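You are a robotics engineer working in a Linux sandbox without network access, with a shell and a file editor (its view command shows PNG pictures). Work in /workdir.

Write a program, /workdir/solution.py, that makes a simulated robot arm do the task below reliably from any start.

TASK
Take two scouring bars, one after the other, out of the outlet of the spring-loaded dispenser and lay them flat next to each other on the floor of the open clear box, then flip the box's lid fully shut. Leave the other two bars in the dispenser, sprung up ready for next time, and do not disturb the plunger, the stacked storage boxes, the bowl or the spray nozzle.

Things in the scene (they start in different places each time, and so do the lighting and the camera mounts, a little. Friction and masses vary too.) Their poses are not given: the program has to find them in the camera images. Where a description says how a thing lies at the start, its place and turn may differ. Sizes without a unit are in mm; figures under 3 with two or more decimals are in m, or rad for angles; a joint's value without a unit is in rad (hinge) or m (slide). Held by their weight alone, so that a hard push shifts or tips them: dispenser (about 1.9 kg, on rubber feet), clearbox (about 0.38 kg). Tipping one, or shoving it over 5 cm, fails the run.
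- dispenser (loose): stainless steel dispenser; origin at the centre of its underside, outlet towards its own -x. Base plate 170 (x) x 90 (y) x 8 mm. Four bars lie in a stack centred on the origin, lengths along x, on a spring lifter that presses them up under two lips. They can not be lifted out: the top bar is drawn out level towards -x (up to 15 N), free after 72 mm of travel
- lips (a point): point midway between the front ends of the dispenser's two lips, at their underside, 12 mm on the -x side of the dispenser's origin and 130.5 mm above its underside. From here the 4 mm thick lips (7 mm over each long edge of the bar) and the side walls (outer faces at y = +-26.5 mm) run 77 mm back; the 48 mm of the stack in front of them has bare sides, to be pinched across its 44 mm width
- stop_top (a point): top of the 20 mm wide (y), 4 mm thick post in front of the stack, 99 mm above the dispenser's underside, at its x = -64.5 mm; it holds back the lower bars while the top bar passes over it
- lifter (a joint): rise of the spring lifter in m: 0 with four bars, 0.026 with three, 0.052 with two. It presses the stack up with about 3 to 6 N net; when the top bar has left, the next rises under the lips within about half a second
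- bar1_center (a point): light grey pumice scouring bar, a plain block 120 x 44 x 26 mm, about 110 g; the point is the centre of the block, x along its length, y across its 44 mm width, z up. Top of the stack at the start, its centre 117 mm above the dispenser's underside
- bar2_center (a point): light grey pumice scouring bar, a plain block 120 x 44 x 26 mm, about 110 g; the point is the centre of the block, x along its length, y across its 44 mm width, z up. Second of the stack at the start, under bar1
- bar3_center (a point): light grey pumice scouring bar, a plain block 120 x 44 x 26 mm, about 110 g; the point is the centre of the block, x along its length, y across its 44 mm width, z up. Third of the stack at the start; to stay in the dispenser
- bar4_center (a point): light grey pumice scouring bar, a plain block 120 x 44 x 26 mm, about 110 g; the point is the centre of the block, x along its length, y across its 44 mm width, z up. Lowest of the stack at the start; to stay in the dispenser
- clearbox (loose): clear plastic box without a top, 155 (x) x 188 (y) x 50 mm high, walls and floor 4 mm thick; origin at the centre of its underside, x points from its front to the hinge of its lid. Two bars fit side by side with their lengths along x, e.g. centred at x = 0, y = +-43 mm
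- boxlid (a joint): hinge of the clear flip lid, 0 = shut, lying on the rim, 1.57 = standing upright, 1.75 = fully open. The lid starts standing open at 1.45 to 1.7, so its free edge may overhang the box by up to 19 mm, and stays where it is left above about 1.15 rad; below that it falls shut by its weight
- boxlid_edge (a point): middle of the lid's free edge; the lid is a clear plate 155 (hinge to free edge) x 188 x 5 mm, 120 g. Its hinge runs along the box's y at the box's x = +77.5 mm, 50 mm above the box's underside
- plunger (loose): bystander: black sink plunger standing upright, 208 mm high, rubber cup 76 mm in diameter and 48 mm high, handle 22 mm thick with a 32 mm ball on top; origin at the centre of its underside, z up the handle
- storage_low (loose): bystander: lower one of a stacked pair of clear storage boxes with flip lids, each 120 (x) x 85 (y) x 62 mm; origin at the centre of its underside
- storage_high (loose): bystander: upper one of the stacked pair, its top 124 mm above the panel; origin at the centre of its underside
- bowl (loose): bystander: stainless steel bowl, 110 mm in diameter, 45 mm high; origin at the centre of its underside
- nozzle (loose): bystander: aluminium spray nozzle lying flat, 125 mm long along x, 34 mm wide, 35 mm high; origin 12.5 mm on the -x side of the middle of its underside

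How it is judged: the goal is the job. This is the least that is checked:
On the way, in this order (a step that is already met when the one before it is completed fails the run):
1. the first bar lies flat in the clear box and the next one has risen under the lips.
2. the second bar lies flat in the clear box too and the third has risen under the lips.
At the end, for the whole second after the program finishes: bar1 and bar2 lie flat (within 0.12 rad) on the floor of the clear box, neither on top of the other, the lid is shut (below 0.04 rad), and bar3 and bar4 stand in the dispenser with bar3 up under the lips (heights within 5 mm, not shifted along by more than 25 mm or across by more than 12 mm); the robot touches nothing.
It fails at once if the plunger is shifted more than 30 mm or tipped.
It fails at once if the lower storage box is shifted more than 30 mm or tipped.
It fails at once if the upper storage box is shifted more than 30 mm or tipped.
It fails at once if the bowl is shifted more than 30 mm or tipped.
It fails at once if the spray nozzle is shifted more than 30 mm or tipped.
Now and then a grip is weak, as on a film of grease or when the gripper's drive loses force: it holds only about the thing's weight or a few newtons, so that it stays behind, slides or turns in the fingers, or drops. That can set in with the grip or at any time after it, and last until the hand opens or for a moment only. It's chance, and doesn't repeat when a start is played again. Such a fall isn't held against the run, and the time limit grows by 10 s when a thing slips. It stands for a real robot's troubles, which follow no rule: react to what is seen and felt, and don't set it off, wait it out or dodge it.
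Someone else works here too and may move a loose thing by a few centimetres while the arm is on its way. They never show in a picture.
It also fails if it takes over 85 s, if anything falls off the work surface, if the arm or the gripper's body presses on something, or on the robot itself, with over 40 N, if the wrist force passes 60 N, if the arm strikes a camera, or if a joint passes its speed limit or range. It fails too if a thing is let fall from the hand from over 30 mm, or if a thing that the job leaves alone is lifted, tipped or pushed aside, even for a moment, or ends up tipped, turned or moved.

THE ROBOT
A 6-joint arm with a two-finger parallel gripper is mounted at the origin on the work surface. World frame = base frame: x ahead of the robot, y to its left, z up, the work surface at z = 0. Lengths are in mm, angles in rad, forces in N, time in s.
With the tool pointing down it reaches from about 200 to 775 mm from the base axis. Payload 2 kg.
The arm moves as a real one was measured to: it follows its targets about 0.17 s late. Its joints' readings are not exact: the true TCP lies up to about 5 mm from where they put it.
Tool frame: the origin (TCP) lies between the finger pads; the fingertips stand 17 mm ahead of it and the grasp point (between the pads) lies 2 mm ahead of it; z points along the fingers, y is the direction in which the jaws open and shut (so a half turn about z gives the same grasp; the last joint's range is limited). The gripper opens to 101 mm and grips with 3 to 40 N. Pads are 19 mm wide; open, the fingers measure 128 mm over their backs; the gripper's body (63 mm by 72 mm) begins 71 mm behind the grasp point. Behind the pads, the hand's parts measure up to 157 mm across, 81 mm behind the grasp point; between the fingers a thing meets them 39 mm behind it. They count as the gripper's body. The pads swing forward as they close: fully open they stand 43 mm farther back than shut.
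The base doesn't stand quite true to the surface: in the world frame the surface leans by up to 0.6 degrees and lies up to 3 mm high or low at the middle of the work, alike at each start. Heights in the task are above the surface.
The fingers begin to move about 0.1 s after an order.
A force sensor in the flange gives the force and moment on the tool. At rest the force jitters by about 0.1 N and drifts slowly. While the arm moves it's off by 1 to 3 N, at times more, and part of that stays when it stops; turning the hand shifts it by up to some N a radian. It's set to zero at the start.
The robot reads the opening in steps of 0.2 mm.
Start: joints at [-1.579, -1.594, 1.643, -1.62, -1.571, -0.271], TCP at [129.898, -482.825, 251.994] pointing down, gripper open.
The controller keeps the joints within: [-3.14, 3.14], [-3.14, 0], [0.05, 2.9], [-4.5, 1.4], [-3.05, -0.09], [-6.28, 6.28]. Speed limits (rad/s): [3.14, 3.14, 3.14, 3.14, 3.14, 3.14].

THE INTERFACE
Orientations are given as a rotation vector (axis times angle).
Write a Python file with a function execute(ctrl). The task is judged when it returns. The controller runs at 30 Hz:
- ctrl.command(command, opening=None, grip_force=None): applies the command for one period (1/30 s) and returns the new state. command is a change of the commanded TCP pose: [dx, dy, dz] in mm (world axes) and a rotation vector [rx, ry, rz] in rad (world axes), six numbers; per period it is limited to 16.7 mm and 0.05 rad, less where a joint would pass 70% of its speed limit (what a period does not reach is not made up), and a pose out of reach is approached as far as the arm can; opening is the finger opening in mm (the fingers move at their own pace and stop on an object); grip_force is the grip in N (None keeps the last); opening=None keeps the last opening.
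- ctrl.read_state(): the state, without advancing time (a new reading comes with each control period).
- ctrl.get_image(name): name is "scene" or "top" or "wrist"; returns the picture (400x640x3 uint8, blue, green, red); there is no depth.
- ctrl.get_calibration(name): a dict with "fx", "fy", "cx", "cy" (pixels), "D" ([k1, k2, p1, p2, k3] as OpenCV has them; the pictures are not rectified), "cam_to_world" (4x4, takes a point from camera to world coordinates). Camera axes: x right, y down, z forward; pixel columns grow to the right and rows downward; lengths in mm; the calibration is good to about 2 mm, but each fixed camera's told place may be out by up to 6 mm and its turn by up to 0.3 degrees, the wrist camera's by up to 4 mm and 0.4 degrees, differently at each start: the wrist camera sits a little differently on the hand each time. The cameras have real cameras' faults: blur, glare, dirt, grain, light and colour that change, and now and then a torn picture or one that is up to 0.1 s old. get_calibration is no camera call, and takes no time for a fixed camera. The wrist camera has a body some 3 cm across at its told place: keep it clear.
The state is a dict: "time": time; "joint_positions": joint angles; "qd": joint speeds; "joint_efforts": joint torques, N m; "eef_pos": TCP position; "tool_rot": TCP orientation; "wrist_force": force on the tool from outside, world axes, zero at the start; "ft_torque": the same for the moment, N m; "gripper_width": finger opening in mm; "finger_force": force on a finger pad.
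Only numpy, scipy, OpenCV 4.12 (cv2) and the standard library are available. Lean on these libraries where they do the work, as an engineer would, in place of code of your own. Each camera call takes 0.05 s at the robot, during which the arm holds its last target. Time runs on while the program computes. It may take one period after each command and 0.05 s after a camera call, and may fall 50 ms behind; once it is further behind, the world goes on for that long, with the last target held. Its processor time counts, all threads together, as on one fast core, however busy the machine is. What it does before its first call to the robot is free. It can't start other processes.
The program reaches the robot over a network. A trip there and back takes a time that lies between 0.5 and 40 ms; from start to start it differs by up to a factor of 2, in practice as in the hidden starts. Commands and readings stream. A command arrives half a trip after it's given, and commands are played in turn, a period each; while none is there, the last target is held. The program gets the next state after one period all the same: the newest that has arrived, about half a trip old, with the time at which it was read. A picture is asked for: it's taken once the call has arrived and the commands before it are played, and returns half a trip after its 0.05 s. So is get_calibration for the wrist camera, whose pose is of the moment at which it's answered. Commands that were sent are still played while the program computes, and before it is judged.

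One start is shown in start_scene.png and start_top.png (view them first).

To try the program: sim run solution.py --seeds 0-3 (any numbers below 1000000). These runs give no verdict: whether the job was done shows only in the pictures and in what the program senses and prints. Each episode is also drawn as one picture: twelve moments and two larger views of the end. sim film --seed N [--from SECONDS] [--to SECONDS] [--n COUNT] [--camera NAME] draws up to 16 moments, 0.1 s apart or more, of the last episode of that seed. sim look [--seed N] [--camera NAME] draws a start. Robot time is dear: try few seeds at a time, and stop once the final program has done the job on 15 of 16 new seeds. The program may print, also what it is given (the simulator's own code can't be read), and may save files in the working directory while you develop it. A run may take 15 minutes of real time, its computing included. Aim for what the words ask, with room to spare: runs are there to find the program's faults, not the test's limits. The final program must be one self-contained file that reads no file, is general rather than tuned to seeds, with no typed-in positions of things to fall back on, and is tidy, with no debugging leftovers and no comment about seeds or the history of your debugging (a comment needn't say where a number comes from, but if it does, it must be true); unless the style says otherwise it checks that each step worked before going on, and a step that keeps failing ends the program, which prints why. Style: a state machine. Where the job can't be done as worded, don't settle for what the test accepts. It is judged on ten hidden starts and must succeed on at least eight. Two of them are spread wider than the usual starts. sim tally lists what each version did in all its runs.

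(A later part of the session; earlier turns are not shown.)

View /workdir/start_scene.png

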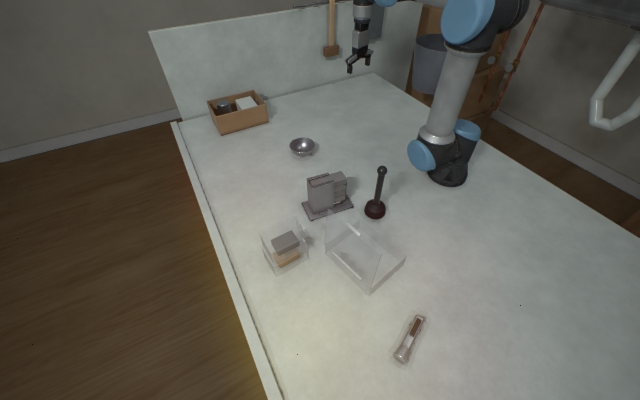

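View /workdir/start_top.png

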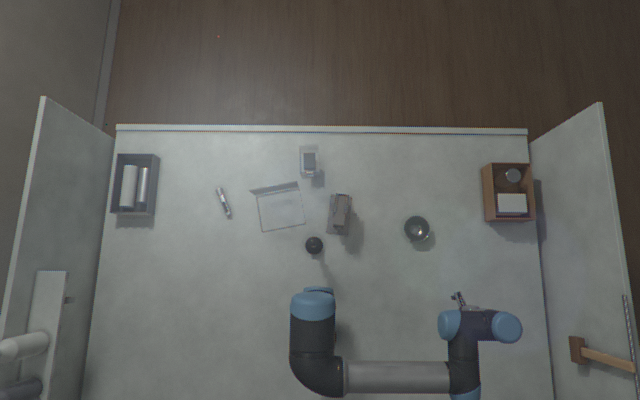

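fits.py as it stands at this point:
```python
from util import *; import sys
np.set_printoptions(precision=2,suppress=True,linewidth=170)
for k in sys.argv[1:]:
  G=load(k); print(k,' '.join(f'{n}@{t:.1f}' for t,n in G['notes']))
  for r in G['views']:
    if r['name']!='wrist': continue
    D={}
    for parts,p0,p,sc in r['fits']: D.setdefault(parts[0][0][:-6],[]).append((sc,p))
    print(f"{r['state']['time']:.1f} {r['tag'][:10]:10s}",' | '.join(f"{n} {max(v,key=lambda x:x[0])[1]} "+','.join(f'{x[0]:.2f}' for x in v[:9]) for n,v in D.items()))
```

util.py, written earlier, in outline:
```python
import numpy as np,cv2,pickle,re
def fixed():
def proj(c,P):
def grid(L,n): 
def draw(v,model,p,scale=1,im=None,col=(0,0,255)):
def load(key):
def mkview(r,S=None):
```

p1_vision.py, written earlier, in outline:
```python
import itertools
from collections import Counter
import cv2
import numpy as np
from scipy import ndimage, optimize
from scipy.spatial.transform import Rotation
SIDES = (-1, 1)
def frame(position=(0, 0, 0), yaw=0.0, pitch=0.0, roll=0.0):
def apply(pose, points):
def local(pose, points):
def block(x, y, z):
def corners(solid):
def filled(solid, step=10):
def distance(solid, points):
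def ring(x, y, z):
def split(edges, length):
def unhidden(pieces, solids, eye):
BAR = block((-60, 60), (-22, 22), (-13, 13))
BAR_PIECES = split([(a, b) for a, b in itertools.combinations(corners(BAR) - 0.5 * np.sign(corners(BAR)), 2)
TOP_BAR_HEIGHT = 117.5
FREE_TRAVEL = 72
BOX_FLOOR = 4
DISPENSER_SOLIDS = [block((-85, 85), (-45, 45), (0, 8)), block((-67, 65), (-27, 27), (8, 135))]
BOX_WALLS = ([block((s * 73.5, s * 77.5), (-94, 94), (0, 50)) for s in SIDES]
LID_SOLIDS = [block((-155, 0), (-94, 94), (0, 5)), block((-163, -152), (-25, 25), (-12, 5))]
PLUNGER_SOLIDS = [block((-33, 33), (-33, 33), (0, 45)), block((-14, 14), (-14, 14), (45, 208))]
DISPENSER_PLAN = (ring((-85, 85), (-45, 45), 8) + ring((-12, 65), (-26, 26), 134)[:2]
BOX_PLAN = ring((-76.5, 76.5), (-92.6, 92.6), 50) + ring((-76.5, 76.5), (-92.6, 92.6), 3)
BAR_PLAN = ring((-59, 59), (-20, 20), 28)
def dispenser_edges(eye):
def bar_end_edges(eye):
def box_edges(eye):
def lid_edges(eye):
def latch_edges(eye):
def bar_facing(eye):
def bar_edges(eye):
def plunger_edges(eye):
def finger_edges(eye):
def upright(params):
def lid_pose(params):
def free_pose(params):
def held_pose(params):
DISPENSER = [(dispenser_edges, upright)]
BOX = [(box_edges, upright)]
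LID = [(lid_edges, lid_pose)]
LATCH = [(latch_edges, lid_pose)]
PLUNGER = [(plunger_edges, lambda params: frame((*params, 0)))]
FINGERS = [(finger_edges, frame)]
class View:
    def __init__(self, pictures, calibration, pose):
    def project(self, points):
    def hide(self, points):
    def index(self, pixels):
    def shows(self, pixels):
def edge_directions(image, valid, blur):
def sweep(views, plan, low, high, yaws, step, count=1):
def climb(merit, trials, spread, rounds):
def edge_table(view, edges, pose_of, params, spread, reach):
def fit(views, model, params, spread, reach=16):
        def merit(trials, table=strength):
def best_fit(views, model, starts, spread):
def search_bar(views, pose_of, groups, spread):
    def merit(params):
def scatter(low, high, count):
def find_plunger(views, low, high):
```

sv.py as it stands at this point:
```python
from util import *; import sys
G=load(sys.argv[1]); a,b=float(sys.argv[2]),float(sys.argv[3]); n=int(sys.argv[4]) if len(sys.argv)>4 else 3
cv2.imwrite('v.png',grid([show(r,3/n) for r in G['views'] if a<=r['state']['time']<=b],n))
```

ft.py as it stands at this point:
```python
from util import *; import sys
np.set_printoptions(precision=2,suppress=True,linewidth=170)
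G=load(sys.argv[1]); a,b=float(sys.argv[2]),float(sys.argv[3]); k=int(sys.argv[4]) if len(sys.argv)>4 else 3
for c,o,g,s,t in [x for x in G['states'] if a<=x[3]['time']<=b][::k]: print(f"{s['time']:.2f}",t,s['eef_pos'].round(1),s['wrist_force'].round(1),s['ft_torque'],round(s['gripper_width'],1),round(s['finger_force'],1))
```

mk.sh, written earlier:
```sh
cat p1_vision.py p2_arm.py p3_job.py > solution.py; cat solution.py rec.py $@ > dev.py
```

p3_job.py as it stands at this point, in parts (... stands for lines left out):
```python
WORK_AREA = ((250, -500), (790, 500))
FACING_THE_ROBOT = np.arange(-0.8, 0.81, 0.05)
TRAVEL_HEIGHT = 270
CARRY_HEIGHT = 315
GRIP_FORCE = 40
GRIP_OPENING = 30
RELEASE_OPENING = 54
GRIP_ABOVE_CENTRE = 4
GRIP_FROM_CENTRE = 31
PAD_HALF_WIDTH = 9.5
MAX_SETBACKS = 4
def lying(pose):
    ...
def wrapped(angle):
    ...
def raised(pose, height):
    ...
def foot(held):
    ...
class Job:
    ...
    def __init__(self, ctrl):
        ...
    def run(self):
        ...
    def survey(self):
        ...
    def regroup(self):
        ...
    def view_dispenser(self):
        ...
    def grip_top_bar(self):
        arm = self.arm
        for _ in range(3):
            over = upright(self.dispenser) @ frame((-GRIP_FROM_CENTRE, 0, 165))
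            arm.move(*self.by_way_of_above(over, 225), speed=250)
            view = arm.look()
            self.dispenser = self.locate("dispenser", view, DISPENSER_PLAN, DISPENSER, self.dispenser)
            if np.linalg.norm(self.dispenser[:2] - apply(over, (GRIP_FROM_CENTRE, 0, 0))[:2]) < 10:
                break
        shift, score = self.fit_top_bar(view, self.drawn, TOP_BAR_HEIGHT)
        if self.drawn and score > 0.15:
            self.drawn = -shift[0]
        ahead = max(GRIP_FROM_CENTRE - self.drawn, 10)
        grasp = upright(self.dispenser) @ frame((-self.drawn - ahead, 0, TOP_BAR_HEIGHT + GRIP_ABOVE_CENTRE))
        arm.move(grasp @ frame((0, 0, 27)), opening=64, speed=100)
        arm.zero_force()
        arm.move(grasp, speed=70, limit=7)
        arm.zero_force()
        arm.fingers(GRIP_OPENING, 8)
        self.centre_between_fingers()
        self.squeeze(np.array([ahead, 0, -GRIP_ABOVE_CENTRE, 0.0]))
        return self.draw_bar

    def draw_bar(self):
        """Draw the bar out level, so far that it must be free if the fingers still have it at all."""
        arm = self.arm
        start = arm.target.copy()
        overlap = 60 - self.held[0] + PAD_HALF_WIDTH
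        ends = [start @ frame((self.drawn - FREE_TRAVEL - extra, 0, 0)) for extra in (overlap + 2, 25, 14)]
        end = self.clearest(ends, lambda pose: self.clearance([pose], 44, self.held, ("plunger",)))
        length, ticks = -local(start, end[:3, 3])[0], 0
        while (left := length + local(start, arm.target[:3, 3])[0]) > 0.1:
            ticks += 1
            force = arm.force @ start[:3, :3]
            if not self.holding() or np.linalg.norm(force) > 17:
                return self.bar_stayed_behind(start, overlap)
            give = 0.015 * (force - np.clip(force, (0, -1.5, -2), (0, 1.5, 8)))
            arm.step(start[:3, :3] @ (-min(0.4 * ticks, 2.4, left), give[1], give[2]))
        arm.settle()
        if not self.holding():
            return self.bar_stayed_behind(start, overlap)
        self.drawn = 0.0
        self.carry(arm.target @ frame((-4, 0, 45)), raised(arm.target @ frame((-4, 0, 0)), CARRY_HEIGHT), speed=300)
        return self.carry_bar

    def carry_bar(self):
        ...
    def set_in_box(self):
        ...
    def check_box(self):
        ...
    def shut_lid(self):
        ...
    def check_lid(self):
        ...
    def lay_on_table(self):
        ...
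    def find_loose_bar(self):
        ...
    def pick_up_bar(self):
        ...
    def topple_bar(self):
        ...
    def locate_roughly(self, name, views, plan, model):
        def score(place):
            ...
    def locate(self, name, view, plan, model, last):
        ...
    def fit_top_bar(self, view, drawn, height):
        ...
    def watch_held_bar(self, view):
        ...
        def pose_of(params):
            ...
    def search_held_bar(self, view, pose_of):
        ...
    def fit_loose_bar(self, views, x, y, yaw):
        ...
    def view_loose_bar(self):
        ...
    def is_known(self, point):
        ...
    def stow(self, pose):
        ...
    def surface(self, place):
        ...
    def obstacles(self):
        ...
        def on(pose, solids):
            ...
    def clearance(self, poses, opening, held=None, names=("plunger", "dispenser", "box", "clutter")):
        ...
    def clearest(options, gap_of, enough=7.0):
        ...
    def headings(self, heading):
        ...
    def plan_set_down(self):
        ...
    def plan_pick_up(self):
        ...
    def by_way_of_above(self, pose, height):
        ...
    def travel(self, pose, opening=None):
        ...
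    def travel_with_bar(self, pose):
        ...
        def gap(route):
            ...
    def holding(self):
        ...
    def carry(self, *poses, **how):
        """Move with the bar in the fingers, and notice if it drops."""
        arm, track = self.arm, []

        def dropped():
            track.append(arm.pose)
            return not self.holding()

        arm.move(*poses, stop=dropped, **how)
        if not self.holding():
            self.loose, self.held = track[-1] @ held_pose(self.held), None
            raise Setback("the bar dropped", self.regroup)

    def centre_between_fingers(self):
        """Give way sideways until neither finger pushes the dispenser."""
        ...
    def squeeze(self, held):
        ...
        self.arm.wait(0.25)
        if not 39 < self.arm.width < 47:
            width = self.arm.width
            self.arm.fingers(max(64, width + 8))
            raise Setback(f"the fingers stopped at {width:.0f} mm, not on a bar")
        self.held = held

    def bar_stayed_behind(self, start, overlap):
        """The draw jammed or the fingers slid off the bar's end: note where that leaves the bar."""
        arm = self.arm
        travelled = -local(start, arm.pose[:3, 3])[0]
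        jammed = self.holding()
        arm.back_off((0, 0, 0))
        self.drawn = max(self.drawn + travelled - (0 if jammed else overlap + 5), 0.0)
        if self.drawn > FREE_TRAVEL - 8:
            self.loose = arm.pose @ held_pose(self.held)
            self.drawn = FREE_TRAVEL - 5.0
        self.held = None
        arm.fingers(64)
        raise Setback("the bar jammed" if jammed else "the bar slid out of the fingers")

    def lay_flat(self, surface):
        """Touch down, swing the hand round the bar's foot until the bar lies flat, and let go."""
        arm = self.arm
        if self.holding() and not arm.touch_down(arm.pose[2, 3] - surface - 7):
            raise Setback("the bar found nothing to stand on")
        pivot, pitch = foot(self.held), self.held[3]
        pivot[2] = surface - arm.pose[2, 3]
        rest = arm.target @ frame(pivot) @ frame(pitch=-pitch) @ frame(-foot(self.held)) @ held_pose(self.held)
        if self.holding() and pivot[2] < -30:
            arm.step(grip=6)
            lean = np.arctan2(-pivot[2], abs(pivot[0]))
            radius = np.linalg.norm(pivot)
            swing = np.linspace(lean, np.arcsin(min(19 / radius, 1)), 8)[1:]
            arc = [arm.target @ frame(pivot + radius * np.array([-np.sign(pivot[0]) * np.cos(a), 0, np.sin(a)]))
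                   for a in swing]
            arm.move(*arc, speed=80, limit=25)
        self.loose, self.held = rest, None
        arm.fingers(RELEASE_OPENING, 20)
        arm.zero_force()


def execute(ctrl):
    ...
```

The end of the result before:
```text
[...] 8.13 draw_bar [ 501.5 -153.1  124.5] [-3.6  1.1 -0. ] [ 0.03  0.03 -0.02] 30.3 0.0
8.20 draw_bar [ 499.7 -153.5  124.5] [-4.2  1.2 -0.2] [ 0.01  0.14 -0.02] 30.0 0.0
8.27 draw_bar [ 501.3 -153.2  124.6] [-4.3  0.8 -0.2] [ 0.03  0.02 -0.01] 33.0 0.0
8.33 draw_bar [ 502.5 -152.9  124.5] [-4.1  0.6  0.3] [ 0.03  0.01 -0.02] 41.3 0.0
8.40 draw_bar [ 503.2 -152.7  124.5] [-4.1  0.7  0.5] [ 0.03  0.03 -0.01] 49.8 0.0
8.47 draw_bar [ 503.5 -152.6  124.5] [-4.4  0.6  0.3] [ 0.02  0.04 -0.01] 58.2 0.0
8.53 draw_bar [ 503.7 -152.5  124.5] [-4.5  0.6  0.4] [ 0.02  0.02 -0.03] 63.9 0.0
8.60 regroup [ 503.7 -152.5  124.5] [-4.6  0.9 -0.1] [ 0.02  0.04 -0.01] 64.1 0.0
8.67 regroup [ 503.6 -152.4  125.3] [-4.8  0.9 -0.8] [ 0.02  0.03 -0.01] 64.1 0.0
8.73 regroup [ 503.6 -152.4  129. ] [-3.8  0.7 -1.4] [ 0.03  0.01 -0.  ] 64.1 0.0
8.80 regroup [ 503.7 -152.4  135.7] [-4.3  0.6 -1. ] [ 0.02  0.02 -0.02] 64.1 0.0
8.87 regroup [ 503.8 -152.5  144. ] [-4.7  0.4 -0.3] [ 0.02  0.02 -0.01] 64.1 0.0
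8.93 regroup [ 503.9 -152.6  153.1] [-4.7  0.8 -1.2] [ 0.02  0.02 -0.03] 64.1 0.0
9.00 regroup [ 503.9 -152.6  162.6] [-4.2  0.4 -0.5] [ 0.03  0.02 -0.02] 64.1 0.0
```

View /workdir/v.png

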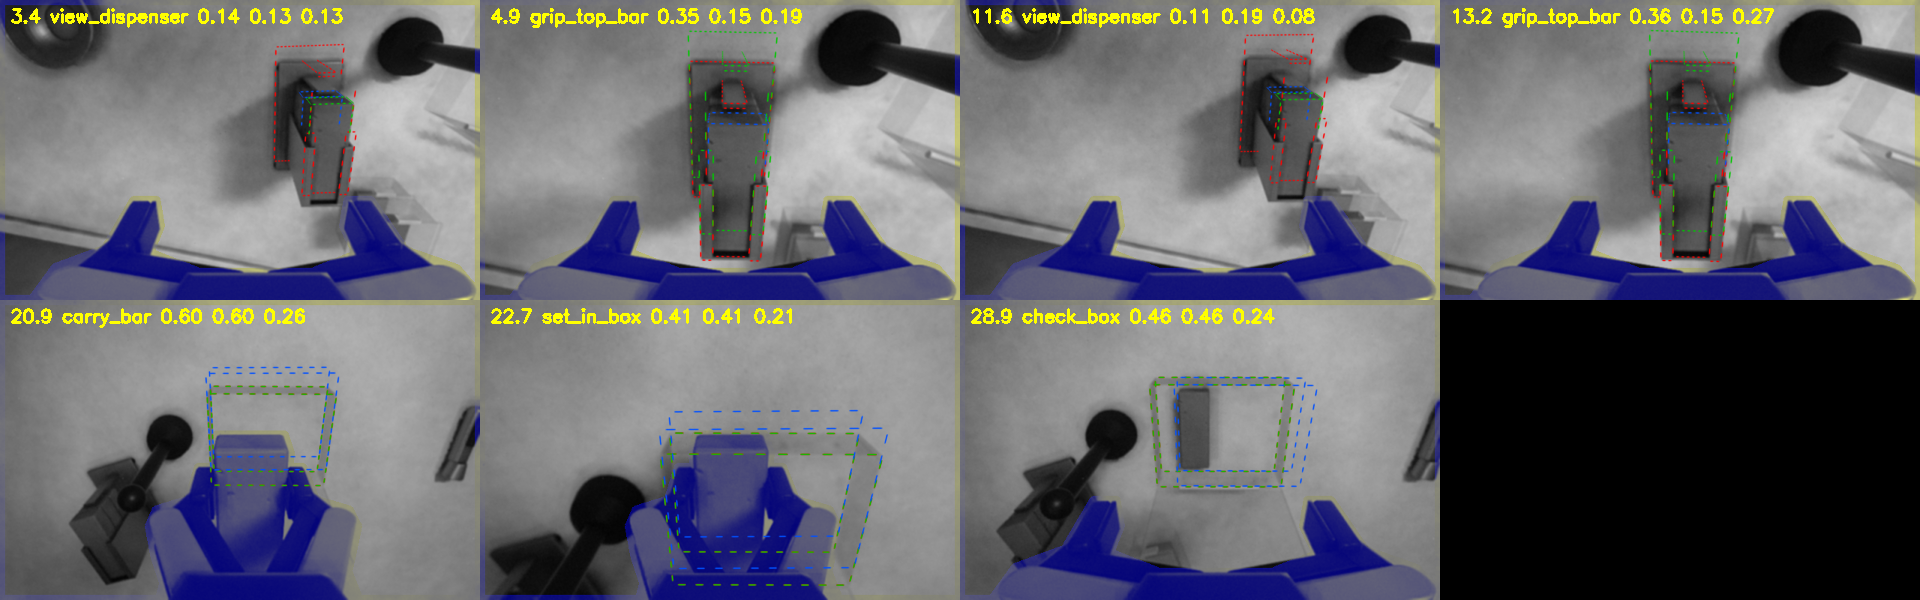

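```bash
cd /workdir; python3 - <<'E'
s=open('p3_job.py').read()
s=s.replace('''            if not self.holding() or np.linalg.norm(force) > 17:
                return self.bar_stayed_behind(start, overlap)
''','''            if not self.holding():
                self.leave_bar(start, overlap + 5, "the bar slid out of the fingers")
            if np.linalg.norm(force) > 17:
                self.leave_bar(start, 0, "the bar jammed")
            if arm.state["finger_force"] < GRIP_FORCE / 4 and self.drawn + length - left < FREE_TRAVEL - 12:
                self.leave_bar(start, 3, "the grip went weak")
''')
s=s.replace("return self.bar_stayed_behind(start, overlap)",'self.leave_bar(start, overlap + 5, "the bar slid out of the fingers")')
a=s.index("    def bar_stayed_behind");b=s.index("    def lay_flat")
s=s[:a]+'''    def leave_bar(self, start, slid, reason):
        """Break off a draw, and note where that leaves the bar."""
        arm = self.arm
        self.drawn = max(self.drawn - local(start, arm.pose[:3, 3])[0] - slid, 0.0)
        held, self.held = self.held, None
        arm.back_off((0, 0, 0))
        arm.fingers(64)
        arm.zero_force()
        arm.move(raised(arm.target, 165), speed=200)
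        if self.drawn < FREE_TRAVEL - 8:
            raise Setback(reason, self.grip_top_bar)
        self.loose, self.drawn = arm.pose @ held_pose(held), FREE_TRAVEL - 5.0
        raise Setback(reason, self.find_loose_bar)

'''+s[b:]
s=s.replace("arm.move(*self.by_way_of_above(over, 225), speed=250)","arm.move(*self.by_way_of_above(over, 225), speed=250, opening=FULLY_OPEN)")
open('p3_job.py','w').write(s)
E
sh mk.sh; sim run dev.py --seeds 4-7 | tee out.txt; python3 fits.py $(grep -o 'd/run.*pkl' out.txt)
```

```text
seed 4: ran (51.03 s, 1.17 s of it while the program computed)
  peaks (forces smoothed over 0.04 s; joint_speed as a share of its limit): {'wrist_N': 8.35, 'joint_speed': 0.52}
  printed:
      [33.4] held search [31.  0. -4.  0.] -> [ 37.2   -0.05 -15.63  -0.09]
    Done: two bars lie in the box, the lid is shut and the next bar is up.
    LOG d/run/237668_19323.pkl
seed 5: ran (56.73 s, 0.8 s of it while the program computed)
  peaks (forces smoothed over 0.04 s; joint_speed as a share of its limit): {'wrist_N': 6.75, 'joint_speed': 0.48}
  printed:
    9.6 s, draw_bar: the bar slid out of the fingers
    Done: two bars lie in the box, the lid is shut and the next bar is up.
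    LOG d/run/246523_19475.pkl
seed 6: ran (55.28 s, 0.74 s of it while the program computed)
  peaks (forces smoothed over 0.04 s; joint_speed as a share of its limit): {'wrist_N': 8.55, 'joint_speed': 0.54}
  printed:
    9.0 s, draw_bar: the grip went weak
    Done: two bars lie in the box, the lid is shut and the next bar is up.
    LOG d/run/273697_19331.pkl
seed 7: ran (55.24 s, 1.02 s of it while the program computed)
  peaks (forces smoothed over 0.04 s; joint_speed as a share of its limit): {'wrist_N': 8.04, 'joint_speed': 0.48}
  printed:
      [13.1] held search [31.  0. -4.  0.] -> [36.87 -0.26 -6.61  0.04]
      [34.5] held search [31.  0. -4.  0.] -> [35.93 -0.88 -4.69  0.03]
    Done: two bars lie in the box, the lid is shut and the next bar is up.
    LOG d/run/233341_19333.pkl
seed 4 drawn, picture: /workdir/pics/film_38_4.png
seed 5 drawn, picture: /workdir/pics/film_38_5.png
seed 6 drawn, picture: /workdir/pics/film_38_6.png
seed 7 drawn, picture: /workdir/pics/film_38_7.png
4 run
d/run/237668_19323.pkl survey@0.0 view_dispenser@0.0 grip_top_bar@4.0 draw_bar@8.0 carry_bar@11.3 set_in_box@13.0 check_box@18.6 view_dispenser@21.0 grip_top_bar@22.4 draw_bar@26.6 carry_bar@29.9 set_in_box@31.7 check_box@37.9 view_dispenser@40.2 shut_lid@41.7 check_lid@47.3
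4.0 view_dispe dispenser [597.21 169.33   2.3   -0.26] 0.26,0.28,0.14 | bar_end [ -1.22  -1.35 117.61] 0.24,0.16
5.6 grip_top_b dispenser [596.43 169.06   1.26  -0.25] 0.26,0.25,0.12 | bar_end [  0.45  -1.02 116.2 ] 0.22
13.0 carry_bar  bar_end [31.1  -0.26 -4.88 -0.05] 0.46 | box [ 466.96 -110.84    2.8    -0.2 ] 0.62,0.63,0.28
14.7 set_in_box bar_end [31.04 -0.24 -4.79 -0.05] 0.44 | box [ 465.24 -111.06    1.39   -0.2 ] 0.45,0.46,0.23
21.0 check_box  box [ 466.73 -111.03    2.54   -0.19] 0.50,0.50,0.30 | bar [471.27 -74.71  17.84  -0.2    0.02   0.01] 0.39,0.42
22.4 view_dispe dispenser [590.08 167.76  10.4   -0.24] 0.27,0.30,0.07 | bar_end [  3.82  -0.37 117.44] 0.31,0.10
23.8 grip_top_b dispenser [590.09 173.95  12.46  -0.27] 0.19,0.20,0.11 | bar_end [ -4.9   -0.1  117.02] 0.17
31.7 carry_bar  bar_end [34.04  0.9  -3.43  0.03] 0.28 | box [ 467.12 -112.01    5.11   -0.19] 0.51,0.50,0.27
33.4 set_in_box bar_end [34.36  0.96 -3.72  0.02] 0.24 | bar [ 37.2   -0.05 -15.63  -0.09] 0.12,0.26,0.16,0.15,0.13,0.14,0.11,0.12 | box [ 464.23 -112.17    4.     -0.2 ] 0.30,0.28,0.09
40.2 check_box  box [ 466.47 -111.61    3.74   -0.2 ] 0.48,0.48,0.25 | bar [ 455.19 -149.24   20.22   -0.23    0.      0.  ] 0.22,0.31
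41.7 view_dispe dispenser [589.87 167.67  11.44  -0.24] 0.30,0.31,0.14 | bar_end [  3.47  -0.41 117.52] 0.25,0.15
43.2 shut_lid   box [ 467.06 -111.42    2.57   -0.19] 0.51,0.51,0.25
49.6 check_lid  box [ 466.55 -111.03    9.24   -0.19] 0.34,0.34,0.17 | latch [ 465.95 -111.48    8.69   -0.19   -0.01] 0.40 | lid [ 465.92 -110.33    9.07   -0.19    1.2 ] 0.09,0.06,0.06,0.06
d/run/246523_19475.pkl survey@0.0 view_dispenser@0.0 grip_top_bar@3.5 draw_bar@7.4 grip_top_bar@9.6 draw_bar@12.9 carry_bar@16.3 set_in_box@18.4 check_box@23.9 view_dispenser@26.3 grip_top_bar@28.0 draw_bar@32.0 carry_bar@35.5 set_in_box@37.7 check_box@42.9 view_dispenser@45.4 shut_lid@47.1 check_lid@52.9
3.5 view_dispe dispenser [ 520.53 -235.91    3.36   -0.13] 0.34,0.34,0.15 | bar_end [ 1.35  0.04 91.41] 0.14,0.20
5.0 grip_top_b dispenser [ 519.58 -234.28    2.18   -0.14] 0.35,0.35,0.12 | bar_end [ -0.68   0.67 116.78] 0.30
10.6 grip_top_b dispenser [ 519.76 -234.39    1.48   -0.14] 0.36,0.36,0.14 | bar_end [ -0.98   1.82 117.99] 0.29
18.4 carry_bar  bar_end [31.87  0.   -6.45 -0.05] 0.37 | box [544.3  149.21   5.52  -0.28] 0.54,0.56,0.23
20.2 set_in_box bar_end [31.79 -0.03 -6.26 -0.06] 0.36 | box [542.81 147.12   4.82  -0.28] 0.46,0.46,0.26
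26.3 check_box  box [544.22 149.18   4.79  -0.28] 0.47,0.47,0.28 | bar [531.08 113.48  21.96  -0.28  -0.    -0.01] 0.28,0.34
28.0 view_dispe dispenser [ 519.06 -231.61    4.39   -0.13] 0.34,0.34,0.07 | bar_end [  0.05  -0.07 117.28] 0.26,0.13
29.6 grip_top_b dispenser [ 519.53 -234.44    2.23   -0.14] 0.36,0.36,0.13 | bar_end [ -0.66   1.27 116.69] 0.28
37.7 carry_bar  bar_end [31.37  0.2  -5.78 -0.06] 0.33 | box [543.38 150.05   4.55  -0.28] 0.52,0.52,0.28
39.4 set_in_box bar_end [31.58  0.06 -6.32 -0.05] 0.32 | box [542.22 148.72   3.17  -0.28] 0.27,0.27,0.07
45.4 check_box  box [543.71 149.7    4.4   -0.28] 0.46,0.46,0.25 | bar [552.36 187.86  19.93  -0.27   0.01   0.01] 0.39,0.39
47.1 view_dispe dispenser [ 518.87 -231.48    4.67   -0.13] 0.36,0.36,0.08 | bar_end [ -0.33  -0.05 117.29] 0.25,0.19
48.8 shut_lid   box [544.18 149.56   4.38  -0.28] 0.49,0.49,0.29
55.3 check_lid  box [544.29 150.1    4.51  -0.28] 0.31,0.31,0.16 | latch [544.56 149.02   4.32  -0.28  -0.  ] 0.44 | lid [543.03 150.71   4.02  -0.28   1.16] 0.07,0.05,-0.05,0.04
d/run/273697_19331.pkl survey@0.0 view_dispenser@0.0 grip_top_bar@3.9 draw_bar@7.7 grip_top_bar@9.0 draw_bar@11.9 carry_bar@15.2 set_in_box@17.1 check_box@22.9 view_dispenser@25.3 grip_top_bar@26.9 draw_bar@30.8 carry_bar@34.1 set_in_box@36.1 check_box@41.8 view_dispenser@44.2 shut_lid@45.9 check_lid@51.6
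3.9 view_dispe dispenser [479.11 222.89   4.37  -0.07] 0.30,0.30,0.14 | bar_end [ -0.07  -0.89 117.75] 0.33,0.13
5.4 grip_top_b dispenser [478.8  223.59   3.4   -0.08] 0.33,0.33,0.13 | bar_end [  2.25  -1.48 116.53] 0.20
9.5 grip_top_b dispenser [478.57 223.39   3.75  -0.08] 0.32,0.32,0.11 | bar_end [  2.37  -0.62 116.93] 0.31
17.1 carry_bar  bar_end [31.61 -0.22 -6.07 -0.04] 0.41 | box [ 553.81 -172.35    3.9    -0.1 ] 0.56,0.57,0.27
18.7 set_in_box bar_end [32.04 -0.25 -4.81  0.04] 0.39 | box [ 549.83 -169.36    7.37   -0.11] 0.38,0.40,0.22
25.3 check_box  box [ 553.25 -172.02    8.09   -0.11] 0.44,0.45,0.29 | bar [ 553.   -132.67   24.28   -0.11    0.      0.  ] 0.59,0.60
26.9 view_dispe dispenser [479.04 222.9    4.56  -0.07] 0.30,0.30,0.15 | bar_end [ -0.46  -0.93 117.77] 0.30,0.16
28.3 grip_top_b dispenser [478.72 223.6    3.55  -0.08] 0.34,0.34,0.13 | bar_end [  2.13  -1.44 116.09] 0.20
36.1 carry_bar  bar_end [31.71 -0.17 -4.62  0.04] 0.32 | box [ 554.07 -173.94    6.05   -0.1 ] 0.43,0.43,0.28
37.7 set_in_box bar_end [31.79 -0.23 -4.79  0.04] 0.42 | box [ 550.62 -173.44    5.38   -0.11] 0.21,0.15,0.15
44.2 check_box  box [ 555.33 -173.15    6.47   -0.11] 0.34,0.35,0.20 | bar [ 545.34 -209.07   23.68   -0.11    0.01    0.  ] 0.42,0.47
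45.9 view_dispe dispenser [479.23 222.96   4.28  -0.07] 0.30,0.30,0.14 | bar_end [ -0.43  -1.2  117.64] 0.27,0.11
47.5 shut_lid   box [ 553.8  -172.64    7.98   -0.1 ] 0.38,0.38,0.24
53.8 check_lid  box [ 554.05 -173.37    8.54   -0.1 ] 0.41,0.41,0.28 | latch [ 552.66 -173.3     7.92   -0.1    -0.01] 0.48 | lid [ 553.67 -171.86    8.65   -0.1     1.17] 0.08,0.07,0.03,-0.01
d/run/233341_19333.pkl survey@0.0 view_dispenser@0.0 grip_top_bar@3.3 draw_bar@7.1 carry_bar@10.5 set_in_box@13.1 check_box@19.9 view_dispenser@22.3 grip_top_bar@24.4 draw_bar@28.3 carry_bar@31.7 set_in_box@34.5 check_box@40.9 view_dispenser@43.3 shut_lid@45.4 check_lid@51.6
3.3 view_dispe dispenser [ 450.55 -279.89   -3.29   -0.17] 0.35,0.37,0.15 | bar_end [  0.05  -0.63 117.08] 0.22,0.13
4.8 grip_top_b dispenser [ 443.45 -280.1    -2.98   -0.16] 0.25,0.26,0.13 | bar_end [  5.04  -0.27 118.29] 0.29
13.1 carry_bar  bar_end [35.4  -0.06 -3.27  0.02] 0.46 | bar [36.87 -0.26 -6.61  0.04] 0.28,0.28,0.35,0.22,0.13,0.25,0.12,0.14 | box [471.36 363.85   7.77   0.19] 0.54,0.56,0.29
15.0 set_in_box bar_end [36.32 -0.16 -5.5   0.04] 0.53 | box [470.12 361.84   6.54   0.19] 0.40,0.36,0.21
22.3 check_box  box [470.97 363.39   8.6    0.19] 0.52,0.52,0.28 | bar [472.92 326.74  25.7   -2.96  -0.01  -0.01] 0.42,0.42
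24.4 view_dispe dispenser [ 443.22 -279.5    -0.96   -0.15] 0.29,0.28,0.14 | bar_end [  5.42   0.47 117.68] 0.35,0.13
25.9 grip_top_b dispenser [ 442.46 -280.69   -1.05   -0.16] 0.29,0.29,0.12 | bar_end [  5.47   0.17 118.14] 0.30
34.5 carry_bar  bar_end [35.34 -0.76 -3.3   0.02] 0.39 | bar [35.93 -0.88 -4.69  0.03] 0.21,0.33,0.29,0.28,0.18,0.15,0.13,0.19 | box [470.78 364.35   6.09   0.19] 0.52,0.52,0.28
36.3 set_in_box bar_end [36.25 -0.3  -4.93  0.02] 0.56 | box [468.37 365.21   9.63   0.19] 0.36,0.36,0.10
43.3 check_box  box [470.55 363.79   8.56   0.19] 0.48,0.49,0.25 | bar [459.27 402.42  23.31  -2.95  -0.     0.  ] 0.53,0.53
45.4 view_dispe dispenser [ 450.71 -280.56   -0.38   -0.16] 0.29,0.30,0.16 | bar_end [ -2.    0.4 117.5] 0.38,0.15
47.5 shut_lid   box [471.1  363.87   8.6    0.19] 0.51,0.51,0.27
53.9 check_lid  box [470.7  363.81  10.54   0.19] 0.37,0.37,0.28 | latch [471.51 362.99  10.23   0.19  -0.  ] 0.46 | lid [470.59 364.42  10.48   0.2    1.44] 0.03,0.05,0.04,-0.02
```

View /workdir/pics/film_38_4.png

```bash
cd /workdir; cat > sv.py <<'E'
from util import *; import sys
import p1_vision as S
def best(r):
    D={}
    for f in r['fits']:
        n=f[0][0][0]
        if n not in D or f[3]>D[n][3]: D[n]=f
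    r=dict(r);r['fits']=list(D.values());return r
L=[];n=int(sys.argv[1])
for arg in sys.argv[2:]:
    k,a,b=arg.split(':');L+=[show(best(r),3/n,4) for r in load(k)['views'] if float(a)<=r['state']['time']<=float(b)]
cv2.imwrite('v.png',grid(L,n))
E
python3 sv.py 3 237668:3:6 237668:22:41 233341:3:5 233341:24:26 273697:37:38;  python3 ft.py 237668 25.5 29 6; python3 ft.py 246523 6.8 9 4
```

View /workdir/v.png

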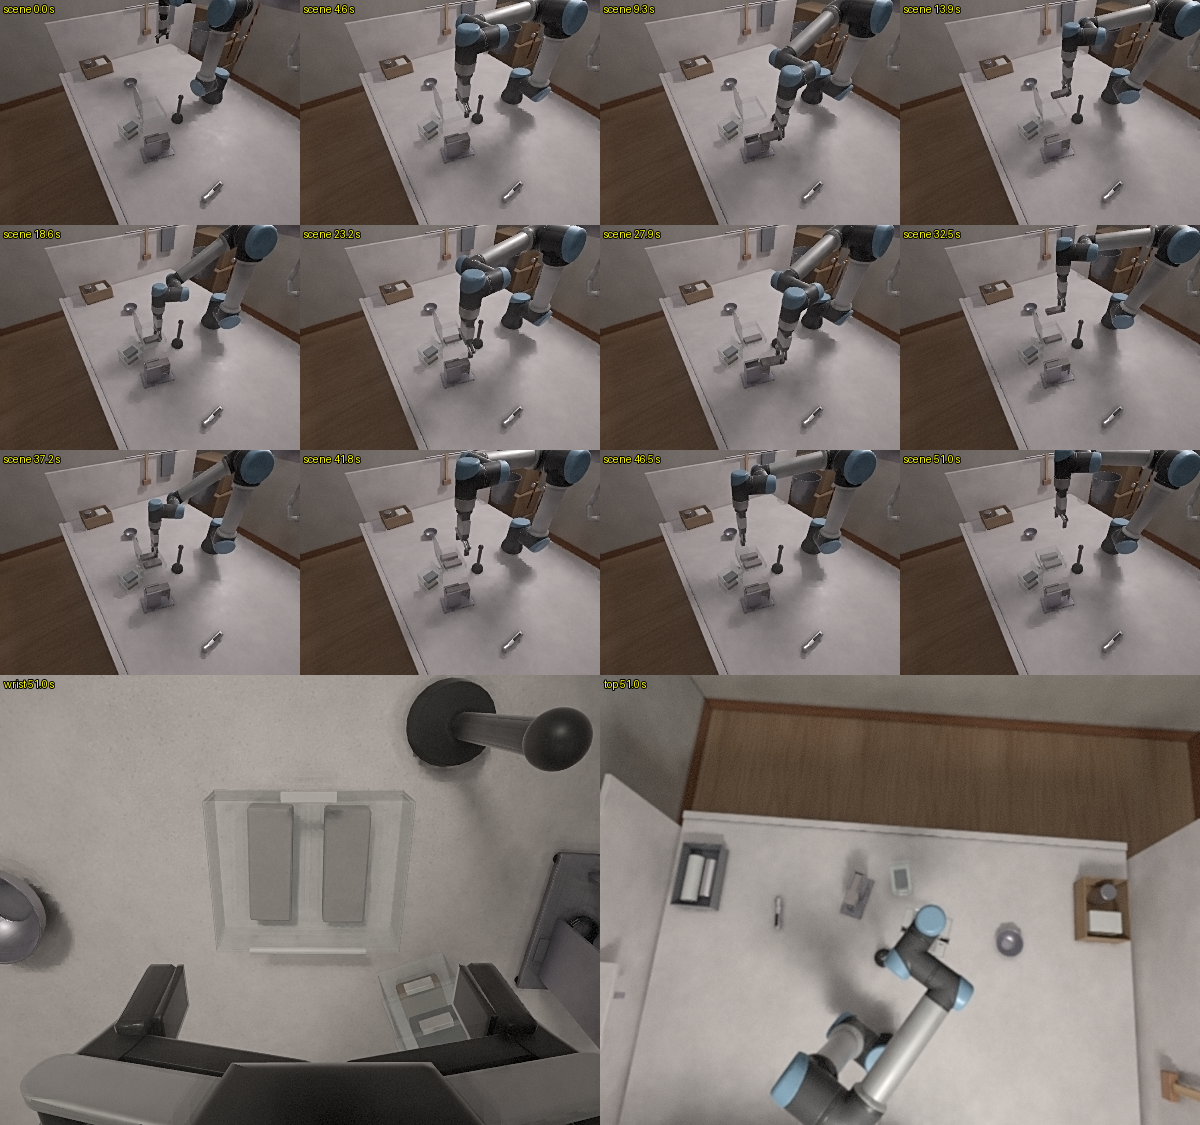

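```text
25.52 grip_top_bar [560.2 182.1 134. ] [ 1.6  3.3 -0.2] [ 0.13 -0.05  0.03] 64.1 0.0
25.72 grip_top_bar [560.2 182.1 134. ] [1.7 3.5 0.1] [ 0.14 -0.07  0.03] 52.6 0.0
25.92 grip_top_bar [560.  181.2 134. ] [-1.8 -2.7  3.7] [-2.07  1.12 -0.12] 43.8 10.8
26.12 grip_top_bar [560.  180.9 134. ] [-0.1 -0.3  2.3] [-1.21  0.52 -0.09] 43.8 10.5
26.32 grip_top_bar [559.9 180.5 134.2] [0.9 3.  3.6] [-0.2   0.32  0.  ] 42.2 45.2
26.52 grip_top_bar [559.8 180.5 134.2] [0.6 3.6 3.5] [0.04 0.25 0.01] 42.2 45.2
26.72 draw_bar [559.3 180.7 134.4] [4.1 3.  4.1] [-0.1  -0.77  0.06] 42.2 45.2
26.92 draw_bar [550.8 182.9 134.4] [4.  3.2 3.6] [-0.11 -0.72  0.06] 42.2 45.1
27.12 draw_bar [537.6 186.5 134.4] [4.  3.3 3. ] [-0.13 -0.75  0.05] 42.2 45.1
27.32 draw_bar [523.7 190.3 134.4] [4.4 2.8 2.5] [-0.14 -0.8   0.06] 42.2 45.1
27.52 draw_bar [509.8 194.1 134.4] [4.2 2.6 2.3] [-0.18 -0.85  0.05] 42.2 45.0
27.72 draw_bar [495.9 197.9 134.3] [4.9 2.6 1.4] [-0.17 -0.86  0.03] 42.2 45.0
27.92 draw_bar [482.1 201.7 134.4] [3.8 3.1 3.8] [-0.17 -0.91  0.04] 42.2 45.1
28.12 draw_bar [468.2 205.5 134.4] [3.6 3.3 3. ] [-0.16 -0.85  0.03] 42.2 45.1
28.32 draw_bar [455.4 208.9 134.5] [3.3 2.3 3.2] [-0.16 -0.84  0.04] 42.2 45.1
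28.52 draw_bar [452.1 209.8 134.4] [3.6 3.  3.4] [-0.16 -0.91  0.04] 42.2 45.1
28.72 draw_bar [451.6 209.9 134.7] [3.4 2.5 2.7] [-0.13 -0.91  0.04] 42.2 45.1
28.92 draw_bar [449.7 210.3 152.5] [ 2.2  4.2 -2. ] [ 0.09 -0.16  0.03] 42.2 44.7
6.82 grip_top_bar [ 488.9 -229.8  123.7] [ 2.8 -1.7  0.5] [-0.11 -0.19  0.07] 64.1 0.0
6.95 grip_top_bar [ 488.9 -229.8  123.7] [ 3.  -1.7  0.3] [-0.12 -0.18  0.06] 52.6 0.0
7.08 grip_top_bar [ 488.9 -229.9  123.8] [ 2.  -2.   2.3] [-0.09  0.1   0.05] 43.6 12.3
7.22 grip_top_bar [ 489.  -229.9  124. ] [ 1.4 -1.6  4.6] [0.22 0.22 0.09] 42.7 48.1
7.35 grip_top_bar [ 489.  -229.9  123.8] [ 2.9 -2.1  1.4] [-0.08 -0.2   0.09] 43.6 14.1
7.48 draw_bar [ 489.  -229.9  123.8] [ 3.1 -2.3  1.6] [-0.1  -0.32  0.1 ] 43.6 14.0
7.62 draw_bar [ 487.4 -229.7  123.7] [ 3.9 -3.7  0. ] [-0.3  -0.58  0.1 ] 43.6 13.9
7.75 draw_bar [ 481.4 -228.8  123.8] [ 4.3 -2.7 -0.1] [-0.28 -0.57  0.11] 43.6 13.9
7.88 draw_bar [ 472.8 -227.6  123.8] [ 4.8 -2.9  0.3] [-0.26 -0.56  0.1 ] 43.6 13.8
8.02 draw_bar [ 463.4 -226.2  123.8] [ 4.3 -2.4  0.1] [-0.32 -0.48  0.09] 43.6 12.3
8.15 draw_bar [ 454.  -224.9  123.8] [ 4.2 -3.4  0.2] [-0.39 -0.53  0.09] 43.3 13.3
8.28 draw_bar [ 445.  -223.5  123.8] [ 0.5 -1.6 -0.3] [-0.04  0.19  0.07] 30.1 0.0
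8.42 draw_bar [ 447.3 -223.9  123.9] [ 2.8 -1.7 -0.1] [-0.1  -0.19  0.06] 37.2 0.0
8.55 draw_bar [ 448.7 -224.1  123.8] [ 2.6 -1.8  0.1] [-0.08 -0.17  0.07] 54.0 0.0
8.68 draw_bar [ 449.1 -224.1  123.8] [ 2.9 -1.8 -0.3] [-0.09 -0.16  0.07] 63.9 0.0
8.82 draw_bar [ 449.1 -224.1  123.8] [ 2.5 -1.9  0.2] [-0.1  -0.16  0.06] 64.1 0.0
8.95 draw_bar [ 449. -224.  128.] [ 2.3 -1.4 -1. ] [-0.08 -0.14  0.06] 64.1 0.0
```

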